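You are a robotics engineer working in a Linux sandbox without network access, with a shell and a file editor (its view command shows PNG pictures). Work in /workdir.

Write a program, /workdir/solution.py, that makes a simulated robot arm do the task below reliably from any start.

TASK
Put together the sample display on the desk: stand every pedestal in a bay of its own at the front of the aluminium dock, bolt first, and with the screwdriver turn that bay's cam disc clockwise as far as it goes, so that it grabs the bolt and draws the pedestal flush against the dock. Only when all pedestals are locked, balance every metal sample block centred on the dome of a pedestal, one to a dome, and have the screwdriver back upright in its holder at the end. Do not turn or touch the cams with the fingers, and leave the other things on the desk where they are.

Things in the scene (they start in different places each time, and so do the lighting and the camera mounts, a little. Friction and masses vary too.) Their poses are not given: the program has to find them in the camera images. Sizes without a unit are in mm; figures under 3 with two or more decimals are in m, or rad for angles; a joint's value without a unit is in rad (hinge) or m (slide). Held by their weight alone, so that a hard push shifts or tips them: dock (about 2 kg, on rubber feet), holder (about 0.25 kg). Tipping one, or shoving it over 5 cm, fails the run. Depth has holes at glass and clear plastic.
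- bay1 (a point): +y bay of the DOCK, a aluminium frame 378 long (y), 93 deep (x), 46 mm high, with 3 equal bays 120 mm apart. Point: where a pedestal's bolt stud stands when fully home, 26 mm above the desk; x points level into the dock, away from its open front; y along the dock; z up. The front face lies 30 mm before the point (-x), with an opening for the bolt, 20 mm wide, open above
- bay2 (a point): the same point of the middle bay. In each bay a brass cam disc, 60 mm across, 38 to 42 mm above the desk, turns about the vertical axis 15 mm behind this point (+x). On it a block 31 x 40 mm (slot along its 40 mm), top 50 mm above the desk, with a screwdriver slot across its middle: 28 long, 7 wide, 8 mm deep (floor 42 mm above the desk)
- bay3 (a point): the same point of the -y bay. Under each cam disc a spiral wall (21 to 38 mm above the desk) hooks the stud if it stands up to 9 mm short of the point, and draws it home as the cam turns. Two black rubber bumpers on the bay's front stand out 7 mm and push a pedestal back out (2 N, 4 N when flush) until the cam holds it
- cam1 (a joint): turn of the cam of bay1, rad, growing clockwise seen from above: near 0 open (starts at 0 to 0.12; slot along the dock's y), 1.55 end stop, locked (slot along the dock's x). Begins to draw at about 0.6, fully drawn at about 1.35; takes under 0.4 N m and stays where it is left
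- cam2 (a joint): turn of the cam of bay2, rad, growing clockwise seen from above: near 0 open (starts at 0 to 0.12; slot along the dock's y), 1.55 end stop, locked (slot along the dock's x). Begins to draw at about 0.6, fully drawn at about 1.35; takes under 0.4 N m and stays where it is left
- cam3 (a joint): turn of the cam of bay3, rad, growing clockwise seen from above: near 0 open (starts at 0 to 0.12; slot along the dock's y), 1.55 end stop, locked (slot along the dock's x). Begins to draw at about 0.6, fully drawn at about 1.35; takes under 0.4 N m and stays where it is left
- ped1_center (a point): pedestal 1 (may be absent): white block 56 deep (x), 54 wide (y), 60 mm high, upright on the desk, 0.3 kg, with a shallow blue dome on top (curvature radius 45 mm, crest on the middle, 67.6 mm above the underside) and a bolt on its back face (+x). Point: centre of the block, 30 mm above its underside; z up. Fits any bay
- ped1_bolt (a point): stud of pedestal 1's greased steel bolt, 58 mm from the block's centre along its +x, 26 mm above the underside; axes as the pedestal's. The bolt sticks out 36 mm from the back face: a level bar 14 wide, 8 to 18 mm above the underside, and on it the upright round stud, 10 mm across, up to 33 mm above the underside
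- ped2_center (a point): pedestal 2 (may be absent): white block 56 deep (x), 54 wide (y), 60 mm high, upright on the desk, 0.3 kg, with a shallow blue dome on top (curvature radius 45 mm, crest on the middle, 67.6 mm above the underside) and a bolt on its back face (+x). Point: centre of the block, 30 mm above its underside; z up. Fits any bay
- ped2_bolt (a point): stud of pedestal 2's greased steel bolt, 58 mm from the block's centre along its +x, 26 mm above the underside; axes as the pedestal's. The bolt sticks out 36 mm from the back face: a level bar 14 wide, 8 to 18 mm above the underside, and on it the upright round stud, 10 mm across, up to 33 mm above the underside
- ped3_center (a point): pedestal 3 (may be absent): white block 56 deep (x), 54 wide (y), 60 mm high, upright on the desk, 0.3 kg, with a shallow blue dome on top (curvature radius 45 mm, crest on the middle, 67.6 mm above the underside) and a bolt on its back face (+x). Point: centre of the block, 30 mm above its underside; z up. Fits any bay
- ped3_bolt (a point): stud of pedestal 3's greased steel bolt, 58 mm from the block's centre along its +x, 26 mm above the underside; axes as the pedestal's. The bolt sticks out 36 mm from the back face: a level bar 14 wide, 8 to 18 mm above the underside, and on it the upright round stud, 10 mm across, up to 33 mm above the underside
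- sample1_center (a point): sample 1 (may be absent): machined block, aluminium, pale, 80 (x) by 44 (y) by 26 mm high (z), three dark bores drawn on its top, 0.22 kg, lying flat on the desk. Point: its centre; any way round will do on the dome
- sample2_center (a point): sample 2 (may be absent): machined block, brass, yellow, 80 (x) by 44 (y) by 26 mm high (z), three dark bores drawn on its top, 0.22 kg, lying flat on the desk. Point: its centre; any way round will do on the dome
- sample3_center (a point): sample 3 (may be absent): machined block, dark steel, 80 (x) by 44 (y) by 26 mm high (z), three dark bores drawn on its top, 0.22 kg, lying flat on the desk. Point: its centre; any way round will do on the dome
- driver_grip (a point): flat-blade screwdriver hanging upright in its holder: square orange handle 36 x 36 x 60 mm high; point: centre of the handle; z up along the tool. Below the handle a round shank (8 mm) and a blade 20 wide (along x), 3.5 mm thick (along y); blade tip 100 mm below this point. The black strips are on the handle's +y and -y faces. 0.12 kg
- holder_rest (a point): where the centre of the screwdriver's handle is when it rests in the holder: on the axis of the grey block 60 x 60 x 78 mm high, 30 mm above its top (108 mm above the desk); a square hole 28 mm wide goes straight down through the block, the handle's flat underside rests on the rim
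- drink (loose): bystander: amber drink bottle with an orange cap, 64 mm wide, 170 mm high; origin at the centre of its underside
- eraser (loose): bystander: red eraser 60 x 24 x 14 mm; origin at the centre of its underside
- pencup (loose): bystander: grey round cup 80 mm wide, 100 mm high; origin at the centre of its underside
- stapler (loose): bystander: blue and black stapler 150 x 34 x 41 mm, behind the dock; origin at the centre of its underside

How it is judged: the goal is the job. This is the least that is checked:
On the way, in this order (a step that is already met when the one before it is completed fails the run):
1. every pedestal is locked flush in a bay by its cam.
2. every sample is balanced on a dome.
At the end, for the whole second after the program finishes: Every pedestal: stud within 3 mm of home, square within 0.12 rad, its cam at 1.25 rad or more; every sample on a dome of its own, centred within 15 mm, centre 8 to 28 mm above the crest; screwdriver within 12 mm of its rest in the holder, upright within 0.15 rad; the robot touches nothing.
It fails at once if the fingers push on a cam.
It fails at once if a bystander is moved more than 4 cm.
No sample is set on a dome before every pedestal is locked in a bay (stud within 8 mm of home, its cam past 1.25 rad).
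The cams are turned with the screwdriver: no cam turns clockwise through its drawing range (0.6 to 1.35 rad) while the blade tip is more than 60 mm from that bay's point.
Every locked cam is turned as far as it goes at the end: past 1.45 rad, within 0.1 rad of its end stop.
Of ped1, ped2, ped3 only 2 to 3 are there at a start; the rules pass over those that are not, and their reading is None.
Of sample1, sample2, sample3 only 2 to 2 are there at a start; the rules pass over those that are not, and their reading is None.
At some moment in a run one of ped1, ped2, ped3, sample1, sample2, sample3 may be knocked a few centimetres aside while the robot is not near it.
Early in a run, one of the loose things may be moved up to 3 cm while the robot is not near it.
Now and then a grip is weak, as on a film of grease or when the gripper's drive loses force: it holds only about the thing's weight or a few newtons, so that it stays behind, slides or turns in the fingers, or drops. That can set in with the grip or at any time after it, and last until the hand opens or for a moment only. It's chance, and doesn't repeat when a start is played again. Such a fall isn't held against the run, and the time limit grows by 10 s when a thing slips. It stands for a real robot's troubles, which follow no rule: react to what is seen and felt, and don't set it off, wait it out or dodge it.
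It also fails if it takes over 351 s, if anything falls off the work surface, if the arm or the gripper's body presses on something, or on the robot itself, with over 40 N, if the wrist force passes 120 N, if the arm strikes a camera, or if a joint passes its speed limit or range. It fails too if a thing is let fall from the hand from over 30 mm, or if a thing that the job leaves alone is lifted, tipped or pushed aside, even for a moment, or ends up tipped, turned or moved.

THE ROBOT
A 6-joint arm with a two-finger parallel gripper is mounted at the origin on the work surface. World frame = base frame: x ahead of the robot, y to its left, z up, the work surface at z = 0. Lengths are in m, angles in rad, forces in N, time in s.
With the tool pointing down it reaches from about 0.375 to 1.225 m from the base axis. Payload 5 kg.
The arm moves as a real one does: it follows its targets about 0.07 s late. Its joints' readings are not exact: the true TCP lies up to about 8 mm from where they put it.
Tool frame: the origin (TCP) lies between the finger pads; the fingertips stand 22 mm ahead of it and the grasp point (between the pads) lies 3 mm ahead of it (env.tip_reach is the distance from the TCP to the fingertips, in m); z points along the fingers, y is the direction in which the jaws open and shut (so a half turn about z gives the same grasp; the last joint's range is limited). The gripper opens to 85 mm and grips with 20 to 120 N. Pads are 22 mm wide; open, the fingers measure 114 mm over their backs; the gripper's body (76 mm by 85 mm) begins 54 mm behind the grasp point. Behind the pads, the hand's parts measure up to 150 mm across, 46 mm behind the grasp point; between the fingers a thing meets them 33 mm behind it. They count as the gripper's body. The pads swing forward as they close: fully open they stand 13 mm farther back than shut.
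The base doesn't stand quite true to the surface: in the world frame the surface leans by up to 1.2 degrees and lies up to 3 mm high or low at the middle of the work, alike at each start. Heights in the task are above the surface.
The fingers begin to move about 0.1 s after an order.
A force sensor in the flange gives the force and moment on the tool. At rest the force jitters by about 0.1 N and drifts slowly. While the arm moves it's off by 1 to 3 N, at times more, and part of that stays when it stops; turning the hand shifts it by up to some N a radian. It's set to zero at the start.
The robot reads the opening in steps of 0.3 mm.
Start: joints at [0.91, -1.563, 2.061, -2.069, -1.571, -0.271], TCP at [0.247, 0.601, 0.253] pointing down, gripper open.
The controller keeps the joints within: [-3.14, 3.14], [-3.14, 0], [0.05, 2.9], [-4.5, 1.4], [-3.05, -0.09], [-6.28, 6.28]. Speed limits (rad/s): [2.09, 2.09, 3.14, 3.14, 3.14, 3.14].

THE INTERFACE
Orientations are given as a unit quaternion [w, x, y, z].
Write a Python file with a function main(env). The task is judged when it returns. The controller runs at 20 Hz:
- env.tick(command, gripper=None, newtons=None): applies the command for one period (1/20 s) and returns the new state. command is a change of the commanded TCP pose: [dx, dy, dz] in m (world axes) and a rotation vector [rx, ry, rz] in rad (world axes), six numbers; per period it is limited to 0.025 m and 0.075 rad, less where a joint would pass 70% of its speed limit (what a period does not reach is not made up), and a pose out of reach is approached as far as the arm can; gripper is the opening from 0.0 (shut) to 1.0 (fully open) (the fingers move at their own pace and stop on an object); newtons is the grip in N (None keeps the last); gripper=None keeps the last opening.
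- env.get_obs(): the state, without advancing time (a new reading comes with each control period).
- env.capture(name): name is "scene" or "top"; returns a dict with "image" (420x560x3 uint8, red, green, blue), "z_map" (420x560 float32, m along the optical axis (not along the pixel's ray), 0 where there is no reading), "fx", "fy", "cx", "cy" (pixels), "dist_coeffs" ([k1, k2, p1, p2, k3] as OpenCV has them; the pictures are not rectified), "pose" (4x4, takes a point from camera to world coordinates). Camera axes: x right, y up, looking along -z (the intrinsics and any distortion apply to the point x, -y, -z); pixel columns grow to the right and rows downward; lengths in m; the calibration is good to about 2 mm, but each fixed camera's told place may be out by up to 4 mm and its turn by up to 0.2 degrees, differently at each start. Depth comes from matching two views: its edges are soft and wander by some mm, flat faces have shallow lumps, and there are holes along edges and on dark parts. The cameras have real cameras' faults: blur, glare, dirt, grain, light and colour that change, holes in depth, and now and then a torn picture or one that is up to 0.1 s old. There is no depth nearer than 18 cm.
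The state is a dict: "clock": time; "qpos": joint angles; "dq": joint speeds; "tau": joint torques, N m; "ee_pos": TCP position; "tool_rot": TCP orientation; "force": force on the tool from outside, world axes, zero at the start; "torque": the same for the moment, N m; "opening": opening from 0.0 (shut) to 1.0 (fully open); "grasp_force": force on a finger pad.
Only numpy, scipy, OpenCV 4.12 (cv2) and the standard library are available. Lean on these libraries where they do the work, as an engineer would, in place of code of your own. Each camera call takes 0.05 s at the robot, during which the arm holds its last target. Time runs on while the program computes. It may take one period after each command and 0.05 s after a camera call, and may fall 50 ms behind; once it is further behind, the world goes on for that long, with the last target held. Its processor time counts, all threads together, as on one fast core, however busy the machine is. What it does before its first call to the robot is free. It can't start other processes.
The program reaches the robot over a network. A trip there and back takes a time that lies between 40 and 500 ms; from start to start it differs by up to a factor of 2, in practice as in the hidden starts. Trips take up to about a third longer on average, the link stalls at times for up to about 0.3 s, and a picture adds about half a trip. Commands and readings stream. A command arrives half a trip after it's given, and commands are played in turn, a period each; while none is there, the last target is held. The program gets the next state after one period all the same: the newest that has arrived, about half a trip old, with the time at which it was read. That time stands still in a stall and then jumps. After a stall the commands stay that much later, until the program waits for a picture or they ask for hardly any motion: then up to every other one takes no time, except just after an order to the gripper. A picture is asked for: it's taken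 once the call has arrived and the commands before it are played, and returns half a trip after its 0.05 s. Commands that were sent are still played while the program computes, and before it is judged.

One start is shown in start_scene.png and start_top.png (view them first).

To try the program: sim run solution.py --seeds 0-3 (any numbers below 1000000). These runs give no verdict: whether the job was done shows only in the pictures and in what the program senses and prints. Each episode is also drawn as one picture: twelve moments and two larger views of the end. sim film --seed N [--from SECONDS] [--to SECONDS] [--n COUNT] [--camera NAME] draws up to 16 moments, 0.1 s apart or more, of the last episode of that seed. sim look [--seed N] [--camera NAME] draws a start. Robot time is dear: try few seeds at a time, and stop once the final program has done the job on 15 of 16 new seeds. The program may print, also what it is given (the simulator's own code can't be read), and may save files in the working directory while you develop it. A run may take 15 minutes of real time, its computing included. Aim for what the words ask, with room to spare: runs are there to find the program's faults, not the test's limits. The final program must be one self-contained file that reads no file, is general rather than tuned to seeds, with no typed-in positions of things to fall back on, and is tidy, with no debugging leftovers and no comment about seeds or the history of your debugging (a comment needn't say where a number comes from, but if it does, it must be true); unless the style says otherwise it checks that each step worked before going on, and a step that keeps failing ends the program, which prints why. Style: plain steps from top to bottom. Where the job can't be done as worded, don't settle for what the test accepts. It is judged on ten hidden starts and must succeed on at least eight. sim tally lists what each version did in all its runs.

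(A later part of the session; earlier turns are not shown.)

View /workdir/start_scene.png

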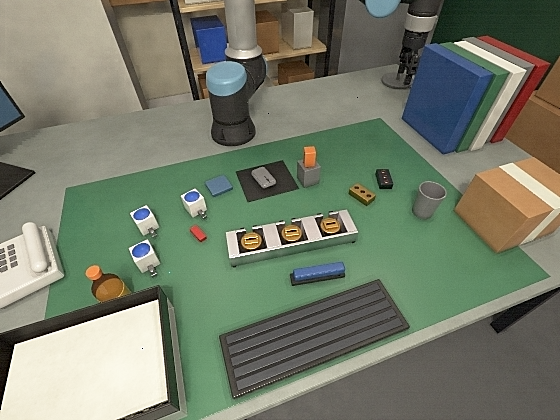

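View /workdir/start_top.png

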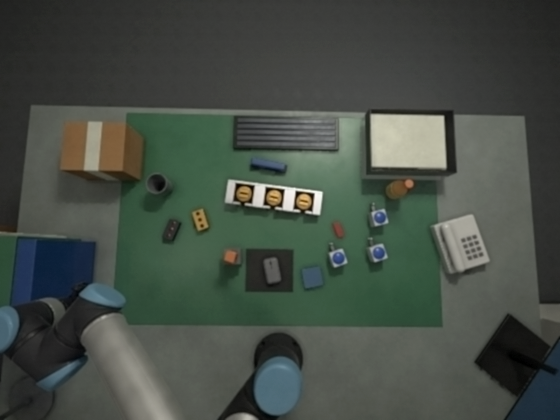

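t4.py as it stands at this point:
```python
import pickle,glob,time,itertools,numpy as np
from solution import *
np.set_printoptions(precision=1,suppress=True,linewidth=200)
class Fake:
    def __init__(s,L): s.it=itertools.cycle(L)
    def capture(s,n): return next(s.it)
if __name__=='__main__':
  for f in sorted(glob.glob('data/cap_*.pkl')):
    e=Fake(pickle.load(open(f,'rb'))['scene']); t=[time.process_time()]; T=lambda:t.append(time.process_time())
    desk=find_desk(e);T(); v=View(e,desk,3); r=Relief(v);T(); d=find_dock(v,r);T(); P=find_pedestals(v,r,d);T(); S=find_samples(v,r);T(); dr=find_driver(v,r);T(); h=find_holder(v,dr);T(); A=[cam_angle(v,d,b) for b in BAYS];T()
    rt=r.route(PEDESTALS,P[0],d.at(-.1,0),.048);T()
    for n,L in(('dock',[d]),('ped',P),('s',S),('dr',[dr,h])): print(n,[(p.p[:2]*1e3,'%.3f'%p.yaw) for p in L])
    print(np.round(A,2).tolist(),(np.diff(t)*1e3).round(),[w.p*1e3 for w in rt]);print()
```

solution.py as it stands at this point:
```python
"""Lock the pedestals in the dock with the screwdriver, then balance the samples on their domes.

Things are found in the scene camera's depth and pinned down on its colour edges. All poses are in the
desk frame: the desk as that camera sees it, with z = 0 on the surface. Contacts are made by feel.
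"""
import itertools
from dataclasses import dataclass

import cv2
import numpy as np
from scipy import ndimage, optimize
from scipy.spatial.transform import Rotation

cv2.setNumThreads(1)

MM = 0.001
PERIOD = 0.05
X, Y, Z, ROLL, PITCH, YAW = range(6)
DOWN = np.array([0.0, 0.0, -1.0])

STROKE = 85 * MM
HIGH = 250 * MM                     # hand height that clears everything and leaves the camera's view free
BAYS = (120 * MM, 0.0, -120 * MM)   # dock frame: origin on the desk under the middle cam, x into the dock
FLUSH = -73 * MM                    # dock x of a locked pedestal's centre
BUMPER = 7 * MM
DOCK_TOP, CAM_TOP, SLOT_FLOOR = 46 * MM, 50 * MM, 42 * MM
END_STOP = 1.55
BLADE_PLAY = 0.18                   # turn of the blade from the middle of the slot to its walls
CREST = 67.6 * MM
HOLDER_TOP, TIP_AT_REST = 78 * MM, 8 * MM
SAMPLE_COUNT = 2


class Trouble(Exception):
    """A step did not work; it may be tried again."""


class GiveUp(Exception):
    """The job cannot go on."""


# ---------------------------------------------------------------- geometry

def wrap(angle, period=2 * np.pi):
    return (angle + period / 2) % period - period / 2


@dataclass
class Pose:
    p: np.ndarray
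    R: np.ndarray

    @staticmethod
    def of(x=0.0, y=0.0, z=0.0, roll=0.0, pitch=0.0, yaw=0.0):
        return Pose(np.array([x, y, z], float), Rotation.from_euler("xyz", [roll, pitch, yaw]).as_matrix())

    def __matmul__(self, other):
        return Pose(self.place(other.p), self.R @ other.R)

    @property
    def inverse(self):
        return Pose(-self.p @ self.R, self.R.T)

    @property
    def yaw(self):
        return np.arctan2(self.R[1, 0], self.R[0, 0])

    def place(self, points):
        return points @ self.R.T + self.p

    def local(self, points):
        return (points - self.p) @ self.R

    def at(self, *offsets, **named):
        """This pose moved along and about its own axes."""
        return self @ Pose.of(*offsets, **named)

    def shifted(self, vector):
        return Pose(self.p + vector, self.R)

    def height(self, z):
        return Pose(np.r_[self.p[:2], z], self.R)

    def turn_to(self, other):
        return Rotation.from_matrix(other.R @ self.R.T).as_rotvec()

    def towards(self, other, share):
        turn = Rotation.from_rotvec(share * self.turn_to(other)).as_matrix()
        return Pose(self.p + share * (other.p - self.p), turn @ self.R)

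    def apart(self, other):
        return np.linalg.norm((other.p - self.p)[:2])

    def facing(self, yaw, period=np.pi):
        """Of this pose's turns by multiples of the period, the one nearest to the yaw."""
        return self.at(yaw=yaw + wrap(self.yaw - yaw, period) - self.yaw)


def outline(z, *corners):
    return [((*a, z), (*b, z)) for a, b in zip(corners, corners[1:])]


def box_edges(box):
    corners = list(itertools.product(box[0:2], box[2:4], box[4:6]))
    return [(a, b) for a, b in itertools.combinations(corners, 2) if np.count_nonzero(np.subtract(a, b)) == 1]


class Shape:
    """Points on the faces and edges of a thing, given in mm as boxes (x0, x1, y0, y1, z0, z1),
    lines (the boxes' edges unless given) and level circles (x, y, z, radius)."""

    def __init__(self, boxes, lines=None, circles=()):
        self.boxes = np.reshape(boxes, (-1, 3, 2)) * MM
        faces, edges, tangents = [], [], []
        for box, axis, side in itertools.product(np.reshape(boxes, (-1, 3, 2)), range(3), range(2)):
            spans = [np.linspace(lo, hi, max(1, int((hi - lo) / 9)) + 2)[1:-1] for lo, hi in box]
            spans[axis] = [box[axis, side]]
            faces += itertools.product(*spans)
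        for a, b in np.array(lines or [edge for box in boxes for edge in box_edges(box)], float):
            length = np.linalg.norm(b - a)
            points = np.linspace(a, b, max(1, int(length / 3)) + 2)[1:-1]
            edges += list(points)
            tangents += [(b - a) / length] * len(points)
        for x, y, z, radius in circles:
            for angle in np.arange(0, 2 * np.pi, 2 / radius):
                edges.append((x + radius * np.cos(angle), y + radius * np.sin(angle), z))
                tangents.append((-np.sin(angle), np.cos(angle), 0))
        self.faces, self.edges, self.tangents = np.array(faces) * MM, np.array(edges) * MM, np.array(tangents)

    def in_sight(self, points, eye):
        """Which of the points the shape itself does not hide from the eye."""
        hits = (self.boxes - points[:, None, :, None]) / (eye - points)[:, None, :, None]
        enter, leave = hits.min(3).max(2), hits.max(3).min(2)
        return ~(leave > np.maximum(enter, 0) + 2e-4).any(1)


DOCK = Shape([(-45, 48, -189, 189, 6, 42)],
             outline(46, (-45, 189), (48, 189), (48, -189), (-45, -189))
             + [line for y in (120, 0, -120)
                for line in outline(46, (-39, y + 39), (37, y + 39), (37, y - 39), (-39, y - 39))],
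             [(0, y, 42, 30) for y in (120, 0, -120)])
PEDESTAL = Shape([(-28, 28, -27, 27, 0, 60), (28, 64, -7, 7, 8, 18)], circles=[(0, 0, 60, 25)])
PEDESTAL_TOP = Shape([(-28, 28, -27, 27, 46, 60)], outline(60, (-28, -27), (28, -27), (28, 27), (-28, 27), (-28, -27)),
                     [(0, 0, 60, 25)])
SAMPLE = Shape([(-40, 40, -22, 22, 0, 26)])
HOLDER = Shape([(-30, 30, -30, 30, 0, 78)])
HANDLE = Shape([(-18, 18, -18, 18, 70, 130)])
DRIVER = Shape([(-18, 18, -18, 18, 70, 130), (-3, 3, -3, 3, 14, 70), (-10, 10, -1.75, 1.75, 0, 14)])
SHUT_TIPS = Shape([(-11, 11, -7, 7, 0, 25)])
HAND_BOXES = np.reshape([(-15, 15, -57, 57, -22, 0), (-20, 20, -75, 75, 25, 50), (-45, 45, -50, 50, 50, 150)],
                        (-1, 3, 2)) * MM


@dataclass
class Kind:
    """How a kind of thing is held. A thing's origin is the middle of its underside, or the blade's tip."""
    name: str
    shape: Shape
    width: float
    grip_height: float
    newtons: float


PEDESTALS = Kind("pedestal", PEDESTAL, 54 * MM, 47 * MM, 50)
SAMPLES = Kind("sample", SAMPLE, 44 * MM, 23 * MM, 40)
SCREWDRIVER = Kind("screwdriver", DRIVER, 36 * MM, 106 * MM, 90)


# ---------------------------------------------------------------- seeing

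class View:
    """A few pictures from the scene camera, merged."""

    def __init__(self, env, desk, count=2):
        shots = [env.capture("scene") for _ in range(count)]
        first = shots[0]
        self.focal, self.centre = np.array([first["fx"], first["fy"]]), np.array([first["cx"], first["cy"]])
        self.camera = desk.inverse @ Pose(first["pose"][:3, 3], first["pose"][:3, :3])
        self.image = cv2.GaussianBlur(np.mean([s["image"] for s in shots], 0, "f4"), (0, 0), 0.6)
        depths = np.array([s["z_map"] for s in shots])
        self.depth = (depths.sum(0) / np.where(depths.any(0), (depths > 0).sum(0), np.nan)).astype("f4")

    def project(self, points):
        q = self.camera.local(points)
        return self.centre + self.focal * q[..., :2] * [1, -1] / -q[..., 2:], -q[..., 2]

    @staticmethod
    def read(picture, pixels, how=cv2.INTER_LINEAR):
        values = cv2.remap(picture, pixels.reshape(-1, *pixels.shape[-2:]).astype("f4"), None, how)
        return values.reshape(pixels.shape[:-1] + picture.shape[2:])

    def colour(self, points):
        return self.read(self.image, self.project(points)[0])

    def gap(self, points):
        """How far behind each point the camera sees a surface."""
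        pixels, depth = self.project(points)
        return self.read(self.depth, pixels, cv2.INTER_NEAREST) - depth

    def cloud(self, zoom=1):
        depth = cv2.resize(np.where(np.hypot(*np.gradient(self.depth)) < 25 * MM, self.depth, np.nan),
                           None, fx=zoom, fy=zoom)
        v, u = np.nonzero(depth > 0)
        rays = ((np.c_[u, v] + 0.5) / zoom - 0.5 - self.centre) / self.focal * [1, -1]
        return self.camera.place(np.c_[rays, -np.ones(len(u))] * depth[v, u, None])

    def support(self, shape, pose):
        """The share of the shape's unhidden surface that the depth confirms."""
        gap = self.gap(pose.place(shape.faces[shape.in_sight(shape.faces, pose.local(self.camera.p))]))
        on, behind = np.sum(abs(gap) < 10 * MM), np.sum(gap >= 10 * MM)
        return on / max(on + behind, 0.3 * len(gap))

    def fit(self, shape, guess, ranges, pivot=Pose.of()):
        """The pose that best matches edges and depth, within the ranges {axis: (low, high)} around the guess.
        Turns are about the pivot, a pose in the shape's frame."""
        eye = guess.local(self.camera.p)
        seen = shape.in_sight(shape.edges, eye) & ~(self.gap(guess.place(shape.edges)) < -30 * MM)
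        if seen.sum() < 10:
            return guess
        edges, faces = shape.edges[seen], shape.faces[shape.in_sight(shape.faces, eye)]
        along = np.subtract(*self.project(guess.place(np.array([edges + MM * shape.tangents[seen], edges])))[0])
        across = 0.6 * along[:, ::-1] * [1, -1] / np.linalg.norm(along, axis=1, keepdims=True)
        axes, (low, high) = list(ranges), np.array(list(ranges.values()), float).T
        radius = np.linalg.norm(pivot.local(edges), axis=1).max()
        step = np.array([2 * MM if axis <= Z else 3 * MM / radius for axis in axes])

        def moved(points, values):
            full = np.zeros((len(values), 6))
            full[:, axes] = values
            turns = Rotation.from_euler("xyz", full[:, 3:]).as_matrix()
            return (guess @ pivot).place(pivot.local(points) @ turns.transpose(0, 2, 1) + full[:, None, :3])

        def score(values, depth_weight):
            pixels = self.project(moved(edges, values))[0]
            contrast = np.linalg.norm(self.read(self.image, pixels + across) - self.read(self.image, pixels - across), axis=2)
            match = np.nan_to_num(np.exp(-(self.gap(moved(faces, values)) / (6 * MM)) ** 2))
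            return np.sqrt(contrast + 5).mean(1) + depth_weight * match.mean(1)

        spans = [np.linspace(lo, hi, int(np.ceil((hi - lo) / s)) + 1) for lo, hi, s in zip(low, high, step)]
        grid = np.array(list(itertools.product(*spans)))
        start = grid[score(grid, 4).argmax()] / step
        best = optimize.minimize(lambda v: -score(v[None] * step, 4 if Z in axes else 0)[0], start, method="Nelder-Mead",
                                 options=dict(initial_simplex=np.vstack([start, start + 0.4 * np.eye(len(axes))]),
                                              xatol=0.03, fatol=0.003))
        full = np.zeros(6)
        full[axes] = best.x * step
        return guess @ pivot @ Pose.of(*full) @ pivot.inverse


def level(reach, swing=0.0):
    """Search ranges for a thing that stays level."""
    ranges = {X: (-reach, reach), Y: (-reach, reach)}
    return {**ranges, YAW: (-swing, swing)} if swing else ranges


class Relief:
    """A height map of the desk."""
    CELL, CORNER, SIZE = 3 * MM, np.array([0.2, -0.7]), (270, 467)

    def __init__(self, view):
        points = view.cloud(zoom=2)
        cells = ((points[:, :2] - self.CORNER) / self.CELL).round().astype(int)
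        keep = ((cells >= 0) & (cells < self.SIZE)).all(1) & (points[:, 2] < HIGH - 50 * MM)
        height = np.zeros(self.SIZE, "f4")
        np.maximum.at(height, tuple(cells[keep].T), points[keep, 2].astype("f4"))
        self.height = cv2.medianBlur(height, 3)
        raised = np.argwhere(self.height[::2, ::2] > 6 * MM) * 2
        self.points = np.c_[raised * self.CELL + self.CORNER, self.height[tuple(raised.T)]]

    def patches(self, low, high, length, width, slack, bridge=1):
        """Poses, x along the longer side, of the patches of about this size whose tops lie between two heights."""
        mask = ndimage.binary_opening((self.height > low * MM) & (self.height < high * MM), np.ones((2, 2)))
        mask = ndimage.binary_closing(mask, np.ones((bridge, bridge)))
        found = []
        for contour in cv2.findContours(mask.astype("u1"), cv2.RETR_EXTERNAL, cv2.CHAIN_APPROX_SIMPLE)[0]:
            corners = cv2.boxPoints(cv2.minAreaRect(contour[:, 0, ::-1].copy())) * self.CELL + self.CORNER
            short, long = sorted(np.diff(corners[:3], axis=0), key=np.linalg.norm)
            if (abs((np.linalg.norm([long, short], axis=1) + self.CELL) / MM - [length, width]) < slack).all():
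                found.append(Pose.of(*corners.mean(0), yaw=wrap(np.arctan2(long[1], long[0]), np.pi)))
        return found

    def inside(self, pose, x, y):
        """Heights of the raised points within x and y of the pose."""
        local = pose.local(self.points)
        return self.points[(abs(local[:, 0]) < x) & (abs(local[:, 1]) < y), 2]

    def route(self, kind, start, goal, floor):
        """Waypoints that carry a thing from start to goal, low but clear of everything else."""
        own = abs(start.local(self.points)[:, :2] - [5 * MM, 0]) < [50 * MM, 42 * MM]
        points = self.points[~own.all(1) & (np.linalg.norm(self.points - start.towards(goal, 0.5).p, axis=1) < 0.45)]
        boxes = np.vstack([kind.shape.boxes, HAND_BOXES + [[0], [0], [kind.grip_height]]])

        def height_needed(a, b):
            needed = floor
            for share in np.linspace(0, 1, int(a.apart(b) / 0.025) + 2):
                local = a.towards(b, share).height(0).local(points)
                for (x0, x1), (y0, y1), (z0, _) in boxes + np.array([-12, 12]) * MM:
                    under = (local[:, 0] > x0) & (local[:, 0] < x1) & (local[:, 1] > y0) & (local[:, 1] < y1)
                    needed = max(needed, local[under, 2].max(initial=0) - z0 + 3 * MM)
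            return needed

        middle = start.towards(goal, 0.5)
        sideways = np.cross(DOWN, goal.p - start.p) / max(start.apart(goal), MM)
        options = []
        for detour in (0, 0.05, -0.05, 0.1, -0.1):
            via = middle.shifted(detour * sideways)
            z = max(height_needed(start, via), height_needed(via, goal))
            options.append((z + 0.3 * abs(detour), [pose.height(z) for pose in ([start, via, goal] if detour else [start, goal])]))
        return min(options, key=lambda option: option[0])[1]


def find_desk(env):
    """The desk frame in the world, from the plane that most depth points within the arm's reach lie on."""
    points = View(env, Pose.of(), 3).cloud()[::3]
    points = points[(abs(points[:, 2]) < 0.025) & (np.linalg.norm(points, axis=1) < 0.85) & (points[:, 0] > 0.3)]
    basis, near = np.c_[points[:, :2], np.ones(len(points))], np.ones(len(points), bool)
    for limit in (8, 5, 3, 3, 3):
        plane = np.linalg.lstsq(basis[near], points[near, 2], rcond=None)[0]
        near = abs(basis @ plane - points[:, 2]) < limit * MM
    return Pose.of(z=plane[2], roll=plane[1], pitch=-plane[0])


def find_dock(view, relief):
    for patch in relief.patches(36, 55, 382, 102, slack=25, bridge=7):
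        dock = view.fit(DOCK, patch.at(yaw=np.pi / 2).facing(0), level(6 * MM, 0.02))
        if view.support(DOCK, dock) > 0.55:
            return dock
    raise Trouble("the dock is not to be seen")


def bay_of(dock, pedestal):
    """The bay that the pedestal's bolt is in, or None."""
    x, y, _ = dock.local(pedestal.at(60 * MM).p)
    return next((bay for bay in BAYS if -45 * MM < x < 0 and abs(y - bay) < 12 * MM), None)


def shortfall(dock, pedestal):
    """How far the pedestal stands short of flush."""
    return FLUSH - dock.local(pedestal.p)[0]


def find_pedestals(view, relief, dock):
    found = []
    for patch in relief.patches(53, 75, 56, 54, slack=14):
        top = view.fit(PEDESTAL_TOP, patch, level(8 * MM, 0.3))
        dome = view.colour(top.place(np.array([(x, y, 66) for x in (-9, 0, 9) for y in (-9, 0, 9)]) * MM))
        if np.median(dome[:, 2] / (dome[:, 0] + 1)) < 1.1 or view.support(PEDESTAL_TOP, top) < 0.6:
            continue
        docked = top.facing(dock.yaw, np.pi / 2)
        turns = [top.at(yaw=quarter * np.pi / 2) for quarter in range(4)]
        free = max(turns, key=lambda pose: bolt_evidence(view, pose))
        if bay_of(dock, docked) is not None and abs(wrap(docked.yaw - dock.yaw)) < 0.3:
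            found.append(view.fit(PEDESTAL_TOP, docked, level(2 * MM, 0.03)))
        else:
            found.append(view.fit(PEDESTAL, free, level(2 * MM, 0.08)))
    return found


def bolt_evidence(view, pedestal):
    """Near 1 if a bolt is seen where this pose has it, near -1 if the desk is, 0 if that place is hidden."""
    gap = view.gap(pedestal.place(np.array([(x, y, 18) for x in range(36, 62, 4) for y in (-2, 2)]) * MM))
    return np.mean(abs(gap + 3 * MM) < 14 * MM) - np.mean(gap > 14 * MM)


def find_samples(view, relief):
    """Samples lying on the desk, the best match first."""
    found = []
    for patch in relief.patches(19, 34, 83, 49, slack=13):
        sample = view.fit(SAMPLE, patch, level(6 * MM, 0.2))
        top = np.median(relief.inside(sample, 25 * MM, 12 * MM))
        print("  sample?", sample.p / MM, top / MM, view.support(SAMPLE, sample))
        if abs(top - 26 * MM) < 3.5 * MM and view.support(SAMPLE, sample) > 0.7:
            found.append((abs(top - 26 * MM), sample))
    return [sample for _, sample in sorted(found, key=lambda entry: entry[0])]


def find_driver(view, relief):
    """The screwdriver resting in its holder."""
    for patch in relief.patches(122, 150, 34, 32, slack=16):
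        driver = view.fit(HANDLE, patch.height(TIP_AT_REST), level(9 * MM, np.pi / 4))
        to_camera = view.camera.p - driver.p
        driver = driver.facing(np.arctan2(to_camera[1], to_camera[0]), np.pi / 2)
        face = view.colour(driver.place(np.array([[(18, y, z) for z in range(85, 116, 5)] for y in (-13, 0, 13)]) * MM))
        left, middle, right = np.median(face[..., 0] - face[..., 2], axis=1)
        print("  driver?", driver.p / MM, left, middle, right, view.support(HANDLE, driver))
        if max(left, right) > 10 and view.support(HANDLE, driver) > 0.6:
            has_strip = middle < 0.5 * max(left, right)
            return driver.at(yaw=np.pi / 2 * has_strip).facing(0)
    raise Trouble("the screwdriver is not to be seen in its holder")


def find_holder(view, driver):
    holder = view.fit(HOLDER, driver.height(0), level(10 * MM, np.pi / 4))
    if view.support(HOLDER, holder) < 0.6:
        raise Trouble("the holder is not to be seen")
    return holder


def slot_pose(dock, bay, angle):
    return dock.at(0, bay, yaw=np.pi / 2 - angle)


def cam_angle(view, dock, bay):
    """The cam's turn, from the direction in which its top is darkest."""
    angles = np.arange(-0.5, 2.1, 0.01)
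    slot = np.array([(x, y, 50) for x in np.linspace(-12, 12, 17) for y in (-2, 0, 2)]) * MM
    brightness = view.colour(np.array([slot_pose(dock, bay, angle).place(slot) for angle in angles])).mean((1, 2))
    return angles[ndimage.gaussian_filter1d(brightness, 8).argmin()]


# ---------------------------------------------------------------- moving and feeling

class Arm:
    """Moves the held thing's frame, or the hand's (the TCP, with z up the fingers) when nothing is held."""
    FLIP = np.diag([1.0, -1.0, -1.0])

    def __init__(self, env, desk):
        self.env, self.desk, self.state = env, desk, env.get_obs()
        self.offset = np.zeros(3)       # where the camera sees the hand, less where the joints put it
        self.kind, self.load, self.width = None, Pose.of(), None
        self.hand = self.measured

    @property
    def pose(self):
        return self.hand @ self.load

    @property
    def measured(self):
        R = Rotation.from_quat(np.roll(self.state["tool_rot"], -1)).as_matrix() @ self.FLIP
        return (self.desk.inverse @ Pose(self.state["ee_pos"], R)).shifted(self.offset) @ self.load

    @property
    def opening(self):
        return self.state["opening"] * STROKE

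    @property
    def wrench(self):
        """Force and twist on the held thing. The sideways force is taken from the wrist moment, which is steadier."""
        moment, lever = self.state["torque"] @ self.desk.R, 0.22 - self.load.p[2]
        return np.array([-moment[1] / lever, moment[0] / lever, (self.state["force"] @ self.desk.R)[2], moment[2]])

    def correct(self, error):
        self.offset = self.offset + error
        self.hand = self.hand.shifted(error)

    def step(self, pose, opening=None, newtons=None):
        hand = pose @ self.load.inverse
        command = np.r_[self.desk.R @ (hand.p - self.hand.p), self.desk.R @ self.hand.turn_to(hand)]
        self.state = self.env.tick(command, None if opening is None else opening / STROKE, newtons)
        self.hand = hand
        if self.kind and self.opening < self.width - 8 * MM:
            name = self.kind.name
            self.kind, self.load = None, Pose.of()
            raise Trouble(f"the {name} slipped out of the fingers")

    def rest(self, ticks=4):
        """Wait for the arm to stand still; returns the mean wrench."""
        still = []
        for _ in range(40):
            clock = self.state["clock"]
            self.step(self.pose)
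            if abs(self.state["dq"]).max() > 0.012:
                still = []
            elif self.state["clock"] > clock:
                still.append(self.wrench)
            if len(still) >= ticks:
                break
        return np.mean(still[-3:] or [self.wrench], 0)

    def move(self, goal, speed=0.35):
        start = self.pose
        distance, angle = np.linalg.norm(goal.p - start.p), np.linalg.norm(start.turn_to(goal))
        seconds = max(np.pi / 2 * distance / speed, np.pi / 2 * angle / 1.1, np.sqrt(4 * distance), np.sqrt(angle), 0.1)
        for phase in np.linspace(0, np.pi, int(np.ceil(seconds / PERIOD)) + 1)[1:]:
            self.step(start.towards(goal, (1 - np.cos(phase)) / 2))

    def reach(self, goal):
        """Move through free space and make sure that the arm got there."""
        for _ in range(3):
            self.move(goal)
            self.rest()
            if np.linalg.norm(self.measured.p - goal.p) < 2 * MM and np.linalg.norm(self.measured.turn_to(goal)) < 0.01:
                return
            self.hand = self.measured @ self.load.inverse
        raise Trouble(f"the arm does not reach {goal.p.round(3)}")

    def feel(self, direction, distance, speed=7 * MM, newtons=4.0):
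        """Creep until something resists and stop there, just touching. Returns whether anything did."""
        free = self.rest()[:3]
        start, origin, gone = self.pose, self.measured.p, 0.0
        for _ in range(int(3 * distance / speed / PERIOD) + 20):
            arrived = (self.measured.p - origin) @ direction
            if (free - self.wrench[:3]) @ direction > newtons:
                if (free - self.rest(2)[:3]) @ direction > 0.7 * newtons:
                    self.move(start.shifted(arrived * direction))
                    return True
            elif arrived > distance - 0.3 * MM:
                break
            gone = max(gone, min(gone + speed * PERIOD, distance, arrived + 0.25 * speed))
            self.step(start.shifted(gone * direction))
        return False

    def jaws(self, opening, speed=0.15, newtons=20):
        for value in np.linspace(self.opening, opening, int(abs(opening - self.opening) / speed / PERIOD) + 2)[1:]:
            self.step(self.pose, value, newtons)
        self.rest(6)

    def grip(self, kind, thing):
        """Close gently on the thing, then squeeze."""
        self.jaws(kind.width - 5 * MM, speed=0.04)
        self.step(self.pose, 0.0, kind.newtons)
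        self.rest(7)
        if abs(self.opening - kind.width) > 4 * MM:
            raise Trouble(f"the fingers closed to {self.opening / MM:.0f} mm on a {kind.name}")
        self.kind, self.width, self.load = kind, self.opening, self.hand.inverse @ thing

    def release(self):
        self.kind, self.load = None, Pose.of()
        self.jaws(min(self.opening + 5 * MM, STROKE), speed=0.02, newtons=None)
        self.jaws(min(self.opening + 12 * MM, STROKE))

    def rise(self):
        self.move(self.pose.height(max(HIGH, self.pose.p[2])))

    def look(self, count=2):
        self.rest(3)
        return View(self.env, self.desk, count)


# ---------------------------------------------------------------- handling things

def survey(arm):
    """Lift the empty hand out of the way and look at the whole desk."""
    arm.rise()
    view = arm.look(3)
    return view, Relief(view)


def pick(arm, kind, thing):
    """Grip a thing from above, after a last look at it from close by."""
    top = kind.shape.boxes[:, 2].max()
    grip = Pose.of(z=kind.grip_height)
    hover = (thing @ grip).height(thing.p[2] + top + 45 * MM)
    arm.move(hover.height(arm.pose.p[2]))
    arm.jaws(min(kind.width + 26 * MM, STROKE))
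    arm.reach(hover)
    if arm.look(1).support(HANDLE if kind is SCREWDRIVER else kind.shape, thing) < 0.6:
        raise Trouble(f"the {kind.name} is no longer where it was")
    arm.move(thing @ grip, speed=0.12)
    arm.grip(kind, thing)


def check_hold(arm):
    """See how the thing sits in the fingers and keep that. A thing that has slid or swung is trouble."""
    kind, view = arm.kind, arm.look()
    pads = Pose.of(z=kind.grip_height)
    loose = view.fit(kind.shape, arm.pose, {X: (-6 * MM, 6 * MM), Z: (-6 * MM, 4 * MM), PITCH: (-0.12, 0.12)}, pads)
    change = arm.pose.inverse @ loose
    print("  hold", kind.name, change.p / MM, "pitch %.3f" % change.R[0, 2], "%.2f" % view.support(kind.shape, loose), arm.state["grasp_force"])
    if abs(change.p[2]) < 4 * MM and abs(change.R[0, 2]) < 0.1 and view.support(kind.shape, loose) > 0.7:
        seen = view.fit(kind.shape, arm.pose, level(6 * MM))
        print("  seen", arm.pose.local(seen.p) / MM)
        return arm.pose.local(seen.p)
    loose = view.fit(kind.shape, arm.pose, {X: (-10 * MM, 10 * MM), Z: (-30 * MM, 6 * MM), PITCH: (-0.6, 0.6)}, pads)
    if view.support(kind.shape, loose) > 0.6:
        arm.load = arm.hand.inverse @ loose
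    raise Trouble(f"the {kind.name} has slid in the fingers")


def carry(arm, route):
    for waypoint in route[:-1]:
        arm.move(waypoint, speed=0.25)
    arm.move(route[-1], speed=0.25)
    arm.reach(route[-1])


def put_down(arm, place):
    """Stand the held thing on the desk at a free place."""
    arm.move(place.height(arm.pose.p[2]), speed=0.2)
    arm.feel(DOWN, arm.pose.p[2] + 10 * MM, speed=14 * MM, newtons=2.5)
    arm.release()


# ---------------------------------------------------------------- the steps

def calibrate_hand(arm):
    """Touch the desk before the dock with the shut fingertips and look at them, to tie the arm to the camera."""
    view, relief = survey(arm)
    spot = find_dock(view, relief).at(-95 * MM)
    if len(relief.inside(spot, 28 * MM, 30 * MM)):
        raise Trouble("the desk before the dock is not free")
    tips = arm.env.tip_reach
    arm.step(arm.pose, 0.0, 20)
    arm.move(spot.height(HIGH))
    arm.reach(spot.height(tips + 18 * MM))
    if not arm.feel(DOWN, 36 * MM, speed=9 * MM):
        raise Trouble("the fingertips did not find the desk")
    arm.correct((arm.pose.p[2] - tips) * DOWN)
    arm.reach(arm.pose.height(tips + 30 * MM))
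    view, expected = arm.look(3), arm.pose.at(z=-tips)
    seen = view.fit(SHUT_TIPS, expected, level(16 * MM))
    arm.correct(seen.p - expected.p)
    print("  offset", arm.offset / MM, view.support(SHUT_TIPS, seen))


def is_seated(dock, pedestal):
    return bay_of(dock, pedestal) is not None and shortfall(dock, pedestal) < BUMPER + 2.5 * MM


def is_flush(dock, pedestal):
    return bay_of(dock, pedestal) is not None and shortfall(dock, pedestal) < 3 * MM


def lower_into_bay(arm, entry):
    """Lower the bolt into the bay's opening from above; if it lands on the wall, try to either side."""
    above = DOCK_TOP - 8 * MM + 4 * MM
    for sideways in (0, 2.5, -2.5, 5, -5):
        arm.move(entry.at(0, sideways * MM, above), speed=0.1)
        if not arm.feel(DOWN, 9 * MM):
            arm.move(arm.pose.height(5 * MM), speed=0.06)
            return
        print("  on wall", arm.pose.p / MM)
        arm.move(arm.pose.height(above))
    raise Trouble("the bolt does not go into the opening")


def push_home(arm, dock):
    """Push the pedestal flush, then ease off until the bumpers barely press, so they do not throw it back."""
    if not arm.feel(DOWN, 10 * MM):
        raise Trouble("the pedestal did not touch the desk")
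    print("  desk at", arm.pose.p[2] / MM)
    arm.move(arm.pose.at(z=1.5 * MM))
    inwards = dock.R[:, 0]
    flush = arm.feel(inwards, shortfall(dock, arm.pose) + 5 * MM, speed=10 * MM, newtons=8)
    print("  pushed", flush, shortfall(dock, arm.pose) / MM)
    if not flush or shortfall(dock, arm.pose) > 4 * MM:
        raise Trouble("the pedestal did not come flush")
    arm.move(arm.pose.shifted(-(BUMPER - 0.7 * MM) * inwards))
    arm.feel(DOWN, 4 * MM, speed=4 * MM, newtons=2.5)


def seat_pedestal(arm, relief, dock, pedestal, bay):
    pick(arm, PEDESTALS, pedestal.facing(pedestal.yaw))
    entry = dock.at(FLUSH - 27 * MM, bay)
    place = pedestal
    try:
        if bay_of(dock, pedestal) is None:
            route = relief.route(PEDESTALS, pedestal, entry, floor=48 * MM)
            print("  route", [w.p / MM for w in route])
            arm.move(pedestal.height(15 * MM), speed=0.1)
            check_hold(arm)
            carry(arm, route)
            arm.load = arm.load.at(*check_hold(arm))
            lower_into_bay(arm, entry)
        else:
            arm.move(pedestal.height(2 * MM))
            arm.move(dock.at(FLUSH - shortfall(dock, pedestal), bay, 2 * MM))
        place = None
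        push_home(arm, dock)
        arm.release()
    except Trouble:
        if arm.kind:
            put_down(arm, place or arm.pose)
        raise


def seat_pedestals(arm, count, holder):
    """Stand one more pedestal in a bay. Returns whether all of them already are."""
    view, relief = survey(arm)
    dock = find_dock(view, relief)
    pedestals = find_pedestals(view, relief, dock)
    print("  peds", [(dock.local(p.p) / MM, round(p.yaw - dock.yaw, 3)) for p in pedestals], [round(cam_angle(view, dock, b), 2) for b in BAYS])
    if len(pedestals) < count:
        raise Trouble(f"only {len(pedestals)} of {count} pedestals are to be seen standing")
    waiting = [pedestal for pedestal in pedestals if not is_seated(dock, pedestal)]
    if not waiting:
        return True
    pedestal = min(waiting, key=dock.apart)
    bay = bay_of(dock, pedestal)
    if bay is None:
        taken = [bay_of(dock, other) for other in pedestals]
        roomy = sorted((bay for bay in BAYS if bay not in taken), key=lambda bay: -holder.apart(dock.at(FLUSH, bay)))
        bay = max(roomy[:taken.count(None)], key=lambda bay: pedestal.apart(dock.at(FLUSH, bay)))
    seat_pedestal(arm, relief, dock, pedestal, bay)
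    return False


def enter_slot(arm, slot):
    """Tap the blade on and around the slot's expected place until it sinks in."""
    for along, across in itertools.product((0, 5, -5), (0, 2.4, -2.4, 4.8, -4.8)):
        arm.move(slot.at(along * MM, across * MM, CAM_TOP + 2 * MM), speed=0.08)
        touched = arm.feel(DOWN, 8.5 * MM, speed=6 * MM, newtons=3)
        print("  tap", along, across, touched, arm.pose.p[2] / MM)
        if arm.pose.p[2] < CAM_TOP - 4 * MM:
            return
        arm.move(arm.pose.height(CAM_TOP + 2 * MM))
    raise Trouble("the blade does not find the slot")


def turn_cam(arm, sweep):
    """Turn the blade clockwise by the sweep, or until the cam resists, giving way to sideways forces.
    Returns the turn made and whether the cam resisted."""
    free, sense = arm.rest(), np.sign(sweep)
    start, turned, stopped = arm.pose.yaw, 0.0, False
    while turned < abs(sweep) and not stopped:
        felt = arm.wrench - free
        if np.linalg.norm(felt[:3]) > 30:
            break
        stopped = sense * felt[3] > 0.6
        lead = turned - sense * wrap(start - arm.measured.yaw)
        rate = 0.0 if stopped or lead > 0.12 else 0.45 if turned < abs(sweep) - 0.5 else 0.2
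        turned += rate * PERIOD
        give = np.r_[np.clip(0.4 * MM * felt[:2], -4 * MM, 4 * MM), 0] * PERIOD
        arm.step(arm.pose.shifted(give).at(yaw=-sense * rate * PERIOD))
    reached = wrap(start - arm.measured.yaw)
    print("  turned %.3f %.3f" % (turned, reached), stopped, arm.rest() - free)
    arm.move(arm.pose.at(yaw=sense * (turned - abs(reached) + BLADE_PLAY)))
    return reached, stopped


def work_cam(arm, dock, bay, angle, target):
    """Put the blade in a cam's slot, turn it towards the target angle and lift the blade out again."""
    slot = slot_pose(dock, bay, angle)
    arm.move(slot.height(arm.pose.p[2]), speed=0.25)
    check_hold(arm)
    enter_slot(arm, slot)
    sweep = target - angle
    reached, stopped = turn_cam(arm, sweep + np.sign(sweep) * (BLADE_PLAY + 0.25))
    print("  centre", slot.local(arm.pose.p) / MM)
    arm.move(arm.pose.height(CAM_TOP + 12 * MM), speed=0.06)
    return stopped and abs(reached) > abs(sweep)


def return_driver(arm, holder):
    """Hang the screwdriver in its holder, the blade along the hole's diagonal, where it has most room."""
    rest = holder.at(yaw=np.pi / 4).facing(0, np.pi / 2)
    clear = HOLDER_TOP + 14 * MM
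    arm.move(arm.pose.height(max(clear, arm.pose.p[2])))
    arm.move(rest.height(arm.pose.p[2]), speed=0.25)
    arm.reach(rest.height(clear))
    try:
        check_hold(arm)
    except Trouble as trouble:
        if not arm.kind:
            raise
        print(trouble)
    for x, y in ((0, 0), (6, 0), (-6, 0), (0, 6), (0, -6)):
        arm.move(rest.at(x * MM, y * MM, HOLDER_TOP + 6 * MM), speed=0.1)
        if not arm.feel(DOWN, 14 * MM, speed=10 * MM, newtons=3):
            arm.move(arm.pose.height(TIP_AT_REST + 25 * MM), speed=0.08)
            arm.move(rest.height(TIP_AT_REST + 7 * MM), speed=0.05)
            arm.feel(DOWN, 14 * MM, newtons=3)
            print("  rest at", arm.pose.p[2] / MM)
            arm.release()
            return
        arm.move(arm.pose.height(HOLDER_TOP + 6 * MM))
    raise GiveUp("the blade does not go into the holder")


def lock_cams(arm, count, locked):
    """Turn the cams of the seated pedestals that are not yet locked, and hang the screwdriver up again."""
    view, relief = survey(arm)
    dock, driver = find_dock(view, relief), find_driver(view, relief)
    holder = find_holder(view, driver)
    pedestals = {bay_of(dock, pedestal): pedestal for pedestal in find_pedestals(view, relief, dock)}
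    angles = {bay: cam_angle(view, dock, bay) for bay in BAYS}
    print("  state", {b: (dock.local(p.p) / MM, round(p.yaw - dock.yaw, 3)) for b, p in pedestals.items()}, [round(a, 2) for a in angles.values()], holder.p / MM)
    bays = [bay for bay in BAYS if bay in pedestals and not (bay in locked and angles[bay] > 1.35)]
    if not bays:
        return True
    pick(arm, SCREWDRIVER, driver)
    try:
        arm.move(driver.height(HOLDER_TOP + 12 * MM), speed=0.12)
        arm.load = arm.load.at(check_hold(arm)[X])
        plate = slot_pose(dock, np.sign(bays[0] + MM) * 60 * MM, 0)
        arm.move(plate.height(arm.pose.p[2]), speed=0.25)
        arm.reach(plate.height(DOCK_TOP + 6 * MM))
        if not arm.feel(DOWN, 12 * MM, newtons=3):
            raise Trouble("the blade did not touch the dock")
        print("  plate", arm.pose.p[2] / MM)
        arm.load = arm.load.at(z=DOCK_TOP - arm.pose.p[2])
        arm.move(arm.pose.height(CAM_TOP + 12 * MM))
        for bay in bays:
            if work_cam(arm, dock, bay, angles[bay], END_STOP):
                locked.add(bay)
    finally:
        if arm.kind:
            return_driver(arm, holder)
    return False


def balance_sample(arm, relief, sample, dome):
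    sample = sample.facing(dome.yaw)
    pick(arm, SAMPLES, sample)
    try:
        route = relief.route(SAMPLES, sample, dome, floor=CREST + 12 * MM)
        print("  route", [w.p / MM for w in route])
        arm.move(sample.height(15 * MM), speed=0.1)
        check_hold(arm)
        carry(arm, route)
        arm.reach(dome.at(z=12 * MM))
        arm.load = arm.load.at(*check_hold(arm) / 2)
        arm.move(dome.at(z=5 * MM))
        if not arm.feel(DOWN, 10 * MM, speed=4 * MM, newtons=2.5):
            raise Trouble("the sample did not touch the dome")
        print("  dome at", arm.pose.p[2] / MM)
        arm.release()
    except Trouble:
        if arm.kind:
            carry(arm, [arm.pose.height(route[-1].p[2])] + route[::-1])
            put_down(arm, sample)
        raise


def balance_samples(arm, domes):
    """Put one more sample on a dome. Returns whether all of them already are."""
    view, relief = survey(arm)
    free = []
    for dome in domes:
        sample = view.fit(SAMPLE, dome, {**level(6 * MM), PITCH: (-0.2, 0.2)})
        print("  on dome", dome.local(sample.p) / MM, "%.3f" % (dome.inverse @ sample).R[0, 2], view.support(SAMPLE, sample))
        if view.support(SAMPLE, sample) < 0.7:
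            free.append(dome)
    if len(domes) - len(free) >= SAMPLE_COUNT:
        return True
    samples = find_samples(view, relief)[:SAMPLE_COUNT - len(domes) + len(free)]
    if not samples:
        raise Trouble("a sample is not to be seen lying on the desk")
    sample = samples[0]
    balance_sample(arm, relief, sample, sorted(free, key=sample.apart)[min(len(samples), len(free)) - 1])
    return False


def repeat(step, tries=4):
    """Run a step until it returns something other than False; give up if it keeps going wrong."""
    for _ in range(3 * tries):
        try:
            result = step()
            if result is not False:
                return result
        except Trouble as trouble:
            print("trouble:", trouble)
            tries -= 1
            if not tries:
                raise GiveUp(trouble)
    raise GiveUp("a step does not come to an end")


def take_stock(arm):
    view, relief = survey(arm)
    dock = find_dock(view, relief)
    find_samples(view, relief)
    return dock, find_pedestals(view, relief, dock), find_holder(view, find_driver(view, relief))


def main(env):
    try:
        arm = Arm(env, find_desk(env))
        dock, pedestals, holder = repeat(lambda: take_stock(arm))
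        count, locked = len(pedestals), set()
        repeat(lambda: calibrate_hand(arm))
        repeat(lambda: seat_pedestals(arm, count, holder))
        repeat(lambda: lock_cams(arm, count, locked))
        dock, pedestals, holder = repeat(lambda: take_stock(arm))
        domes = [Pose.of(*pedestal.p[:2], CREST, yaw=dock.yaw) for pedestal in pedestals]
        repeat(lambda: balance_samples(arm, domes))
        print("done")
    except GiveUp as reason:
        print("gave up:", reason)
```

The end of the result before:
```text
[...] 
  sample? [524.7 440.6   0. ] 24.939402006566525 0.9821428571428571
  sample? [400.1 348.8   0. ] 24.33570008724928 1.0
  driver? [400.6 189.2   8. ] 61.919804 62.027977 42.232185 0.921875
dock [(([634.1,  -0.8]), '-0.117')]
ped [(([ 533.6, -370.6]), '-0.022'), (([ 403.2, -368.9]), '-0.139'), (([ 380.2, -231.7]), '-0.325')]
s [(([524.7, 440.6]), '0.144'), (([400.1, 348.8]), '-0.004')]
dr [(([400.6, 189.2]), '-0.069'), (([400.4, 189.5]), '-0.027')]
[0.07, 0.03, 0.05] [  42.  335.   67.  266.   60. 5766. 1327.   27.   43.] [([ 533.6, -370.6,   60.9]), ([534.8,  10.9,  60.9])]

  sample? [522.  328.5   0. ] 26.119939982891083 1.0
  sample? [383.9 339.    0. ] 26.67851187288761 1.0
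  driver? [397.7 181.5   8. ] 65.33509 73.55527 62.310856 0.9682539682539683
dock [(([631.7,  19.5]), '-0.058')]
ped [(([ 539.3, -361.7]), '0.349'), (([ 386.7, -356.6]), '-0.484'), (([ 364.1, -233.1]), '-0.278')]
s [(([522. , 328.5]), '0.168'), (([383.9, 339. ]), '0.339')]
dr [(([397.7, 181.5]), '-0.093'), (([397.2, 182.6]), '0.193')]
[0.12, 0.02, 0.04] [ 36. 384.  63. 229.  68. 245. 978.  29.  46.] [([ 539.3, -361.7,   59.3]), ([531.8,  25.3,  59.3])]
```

```bash
cd /workdir; python3 - <<'E'
s=open('solution.py').read()
i=s.index("    def cloud(self, zoom=1):"); j=s.index("    def support(")
s=s[:i]+'''    def cloud(self):
        """The point seen by each pixel; nan where there is none or the depth jumps."""
        depth = np.where(np.hypot(*np.gradient(self.depth)) < 25 * MM, self.depth, np.nan)
        v, u = np.indices(depth.shape, "f4")
        (fx, fy), (cx, cy) = self.focal.tolist(), self.centre.tolist()
        points = np.dstack([(u - cx) / fx * depth, (cy - v) / fy * depth, -depth])
        return cv2.transform(points, np.c_[self.camera.R, self.camera.p])

'''+s[j:]
s=s.replace('''        points = view.cloud(zoom=2)
''','''        cloud = view.cloud()
        v, u = np.nonzero((abs(cloud[:-1, :-1] - [0.6, 0, 0.102]) < [0.4, 0.7, 0.098]).all(2))
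        points = np.vstack([(cloud[v, u] + cloud[v + dv, u + du]) / 2 for dv in (0, 1) for du in (0, 1)])
        points = points[np.isfinite(points[:, 2])]
''').replace(".all(1) & (points[:, 2] < HIGH - 50 * MM)",".all(1)").replace(".cloud()[::3]",".cloud()[::2, ::2].reshape(-1, 3)")
s=s.replace("start = grid[score(grid, 4).argmax()] / step","start = grid[np.concatenate([score(part, 4) for part in np.array_split(grid, len(grid) // 40 + 1)]).argmax()] / step")
s=s.replace('''        left, middle, right = np.median(face[..., 0] - face[..., 2], axis=1)
''','''        left, middle, right = np.median(face[..., 0], axis=1)
''').replace("if max(left, right) > 10 and","if face[..., 0].mean() > 1.2 * face[..., 2].mean() and").replace("middle < 0.5 * max(left, right)","middle < 0.7 * (left + right) / 2").replace("left, middle, right, view.support","left, middle, right, face[..., 0].mean() / face[..., 2].mean(), view.support")
open('solution.py','w').write(s)
E
OMP_NUM_THREADS=1 OPENBLAS_NUM_THREADS=1 python3 t4.py | sed 's/array//g' | grep -E 'driver|^\['|cut -c1-130
```

```text
  driver? [420.6 204.1   8. ] 108.56657 110.1819 95.2256 1.3862157 0.875
[0.09, 0.07, 0.04] [ 28.  54.  81. 283. 116. 320. 327.  27.  42.] [([ 402.9, -382.6,   52.4]), ([ 509.1, -196. ,   52.4]), ([519.2
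  driver? [427.9 185.1   8. ] 230.91672 230.98883 201.78189 2.4494762 0.9047619047619048
[0.08, 0.08, 0.11] [ 19.  55.  69. 266.  75. 281. 308.  27.  44.] [([ 538.2, -380.2,   60. ]), ([495.8, -24.2,  60. ])]
  driver? [412.5 200.6   8. ] 129.08817 123.16751 113.35673 1.6373411 0.9523809523809523
[0.02, 0.08, 0.04] [ 16.  46.  62. 187.  78. 286. 311.  27.  38.] [([ 396.9, -356.1,   54.5]), ([ 506.5, -198.2,   54.5]), ([522. 
  driver? [422.5 209.9   8. ] 116.25259 49.201706 140.15607 2.7015817 0.9375
[0.13, 0.06, 0.06] [ 16.  48.  67. 178.  68. 280. 295.  27.  43.] [([ 537.2, -373.5,   62.4]), ([504.6,  -3.3,  62.4])]
  driver? [400.3 189.2   8. ] 117.10376 108.76177 91.73755 2.0996492 0.9375
[0.07, 0.03, 0.05] [ 18.  47.  64. 274.  69. 280. 306.  27.  44.] [([ 533.6, -370.6,   60.7]), ([534.7,  10.9,  60.7])]
  driver? [ 949.2 -350.6    8. ] 0.0 60.82776 57.310646 1.037196 0.559322033898305
  driver? [398.2 181.6   8. ] 105.497986 100.206474 89.621315 3.131632 0.9682539682539683
[0.12, 0.02, 0.03] [ 16.  48.  62. 262.  73. 544. 304.  27.  44.] [([ 539.4, -361.5,   58.6]), ([531.8,  25.3,  58.6])]
```

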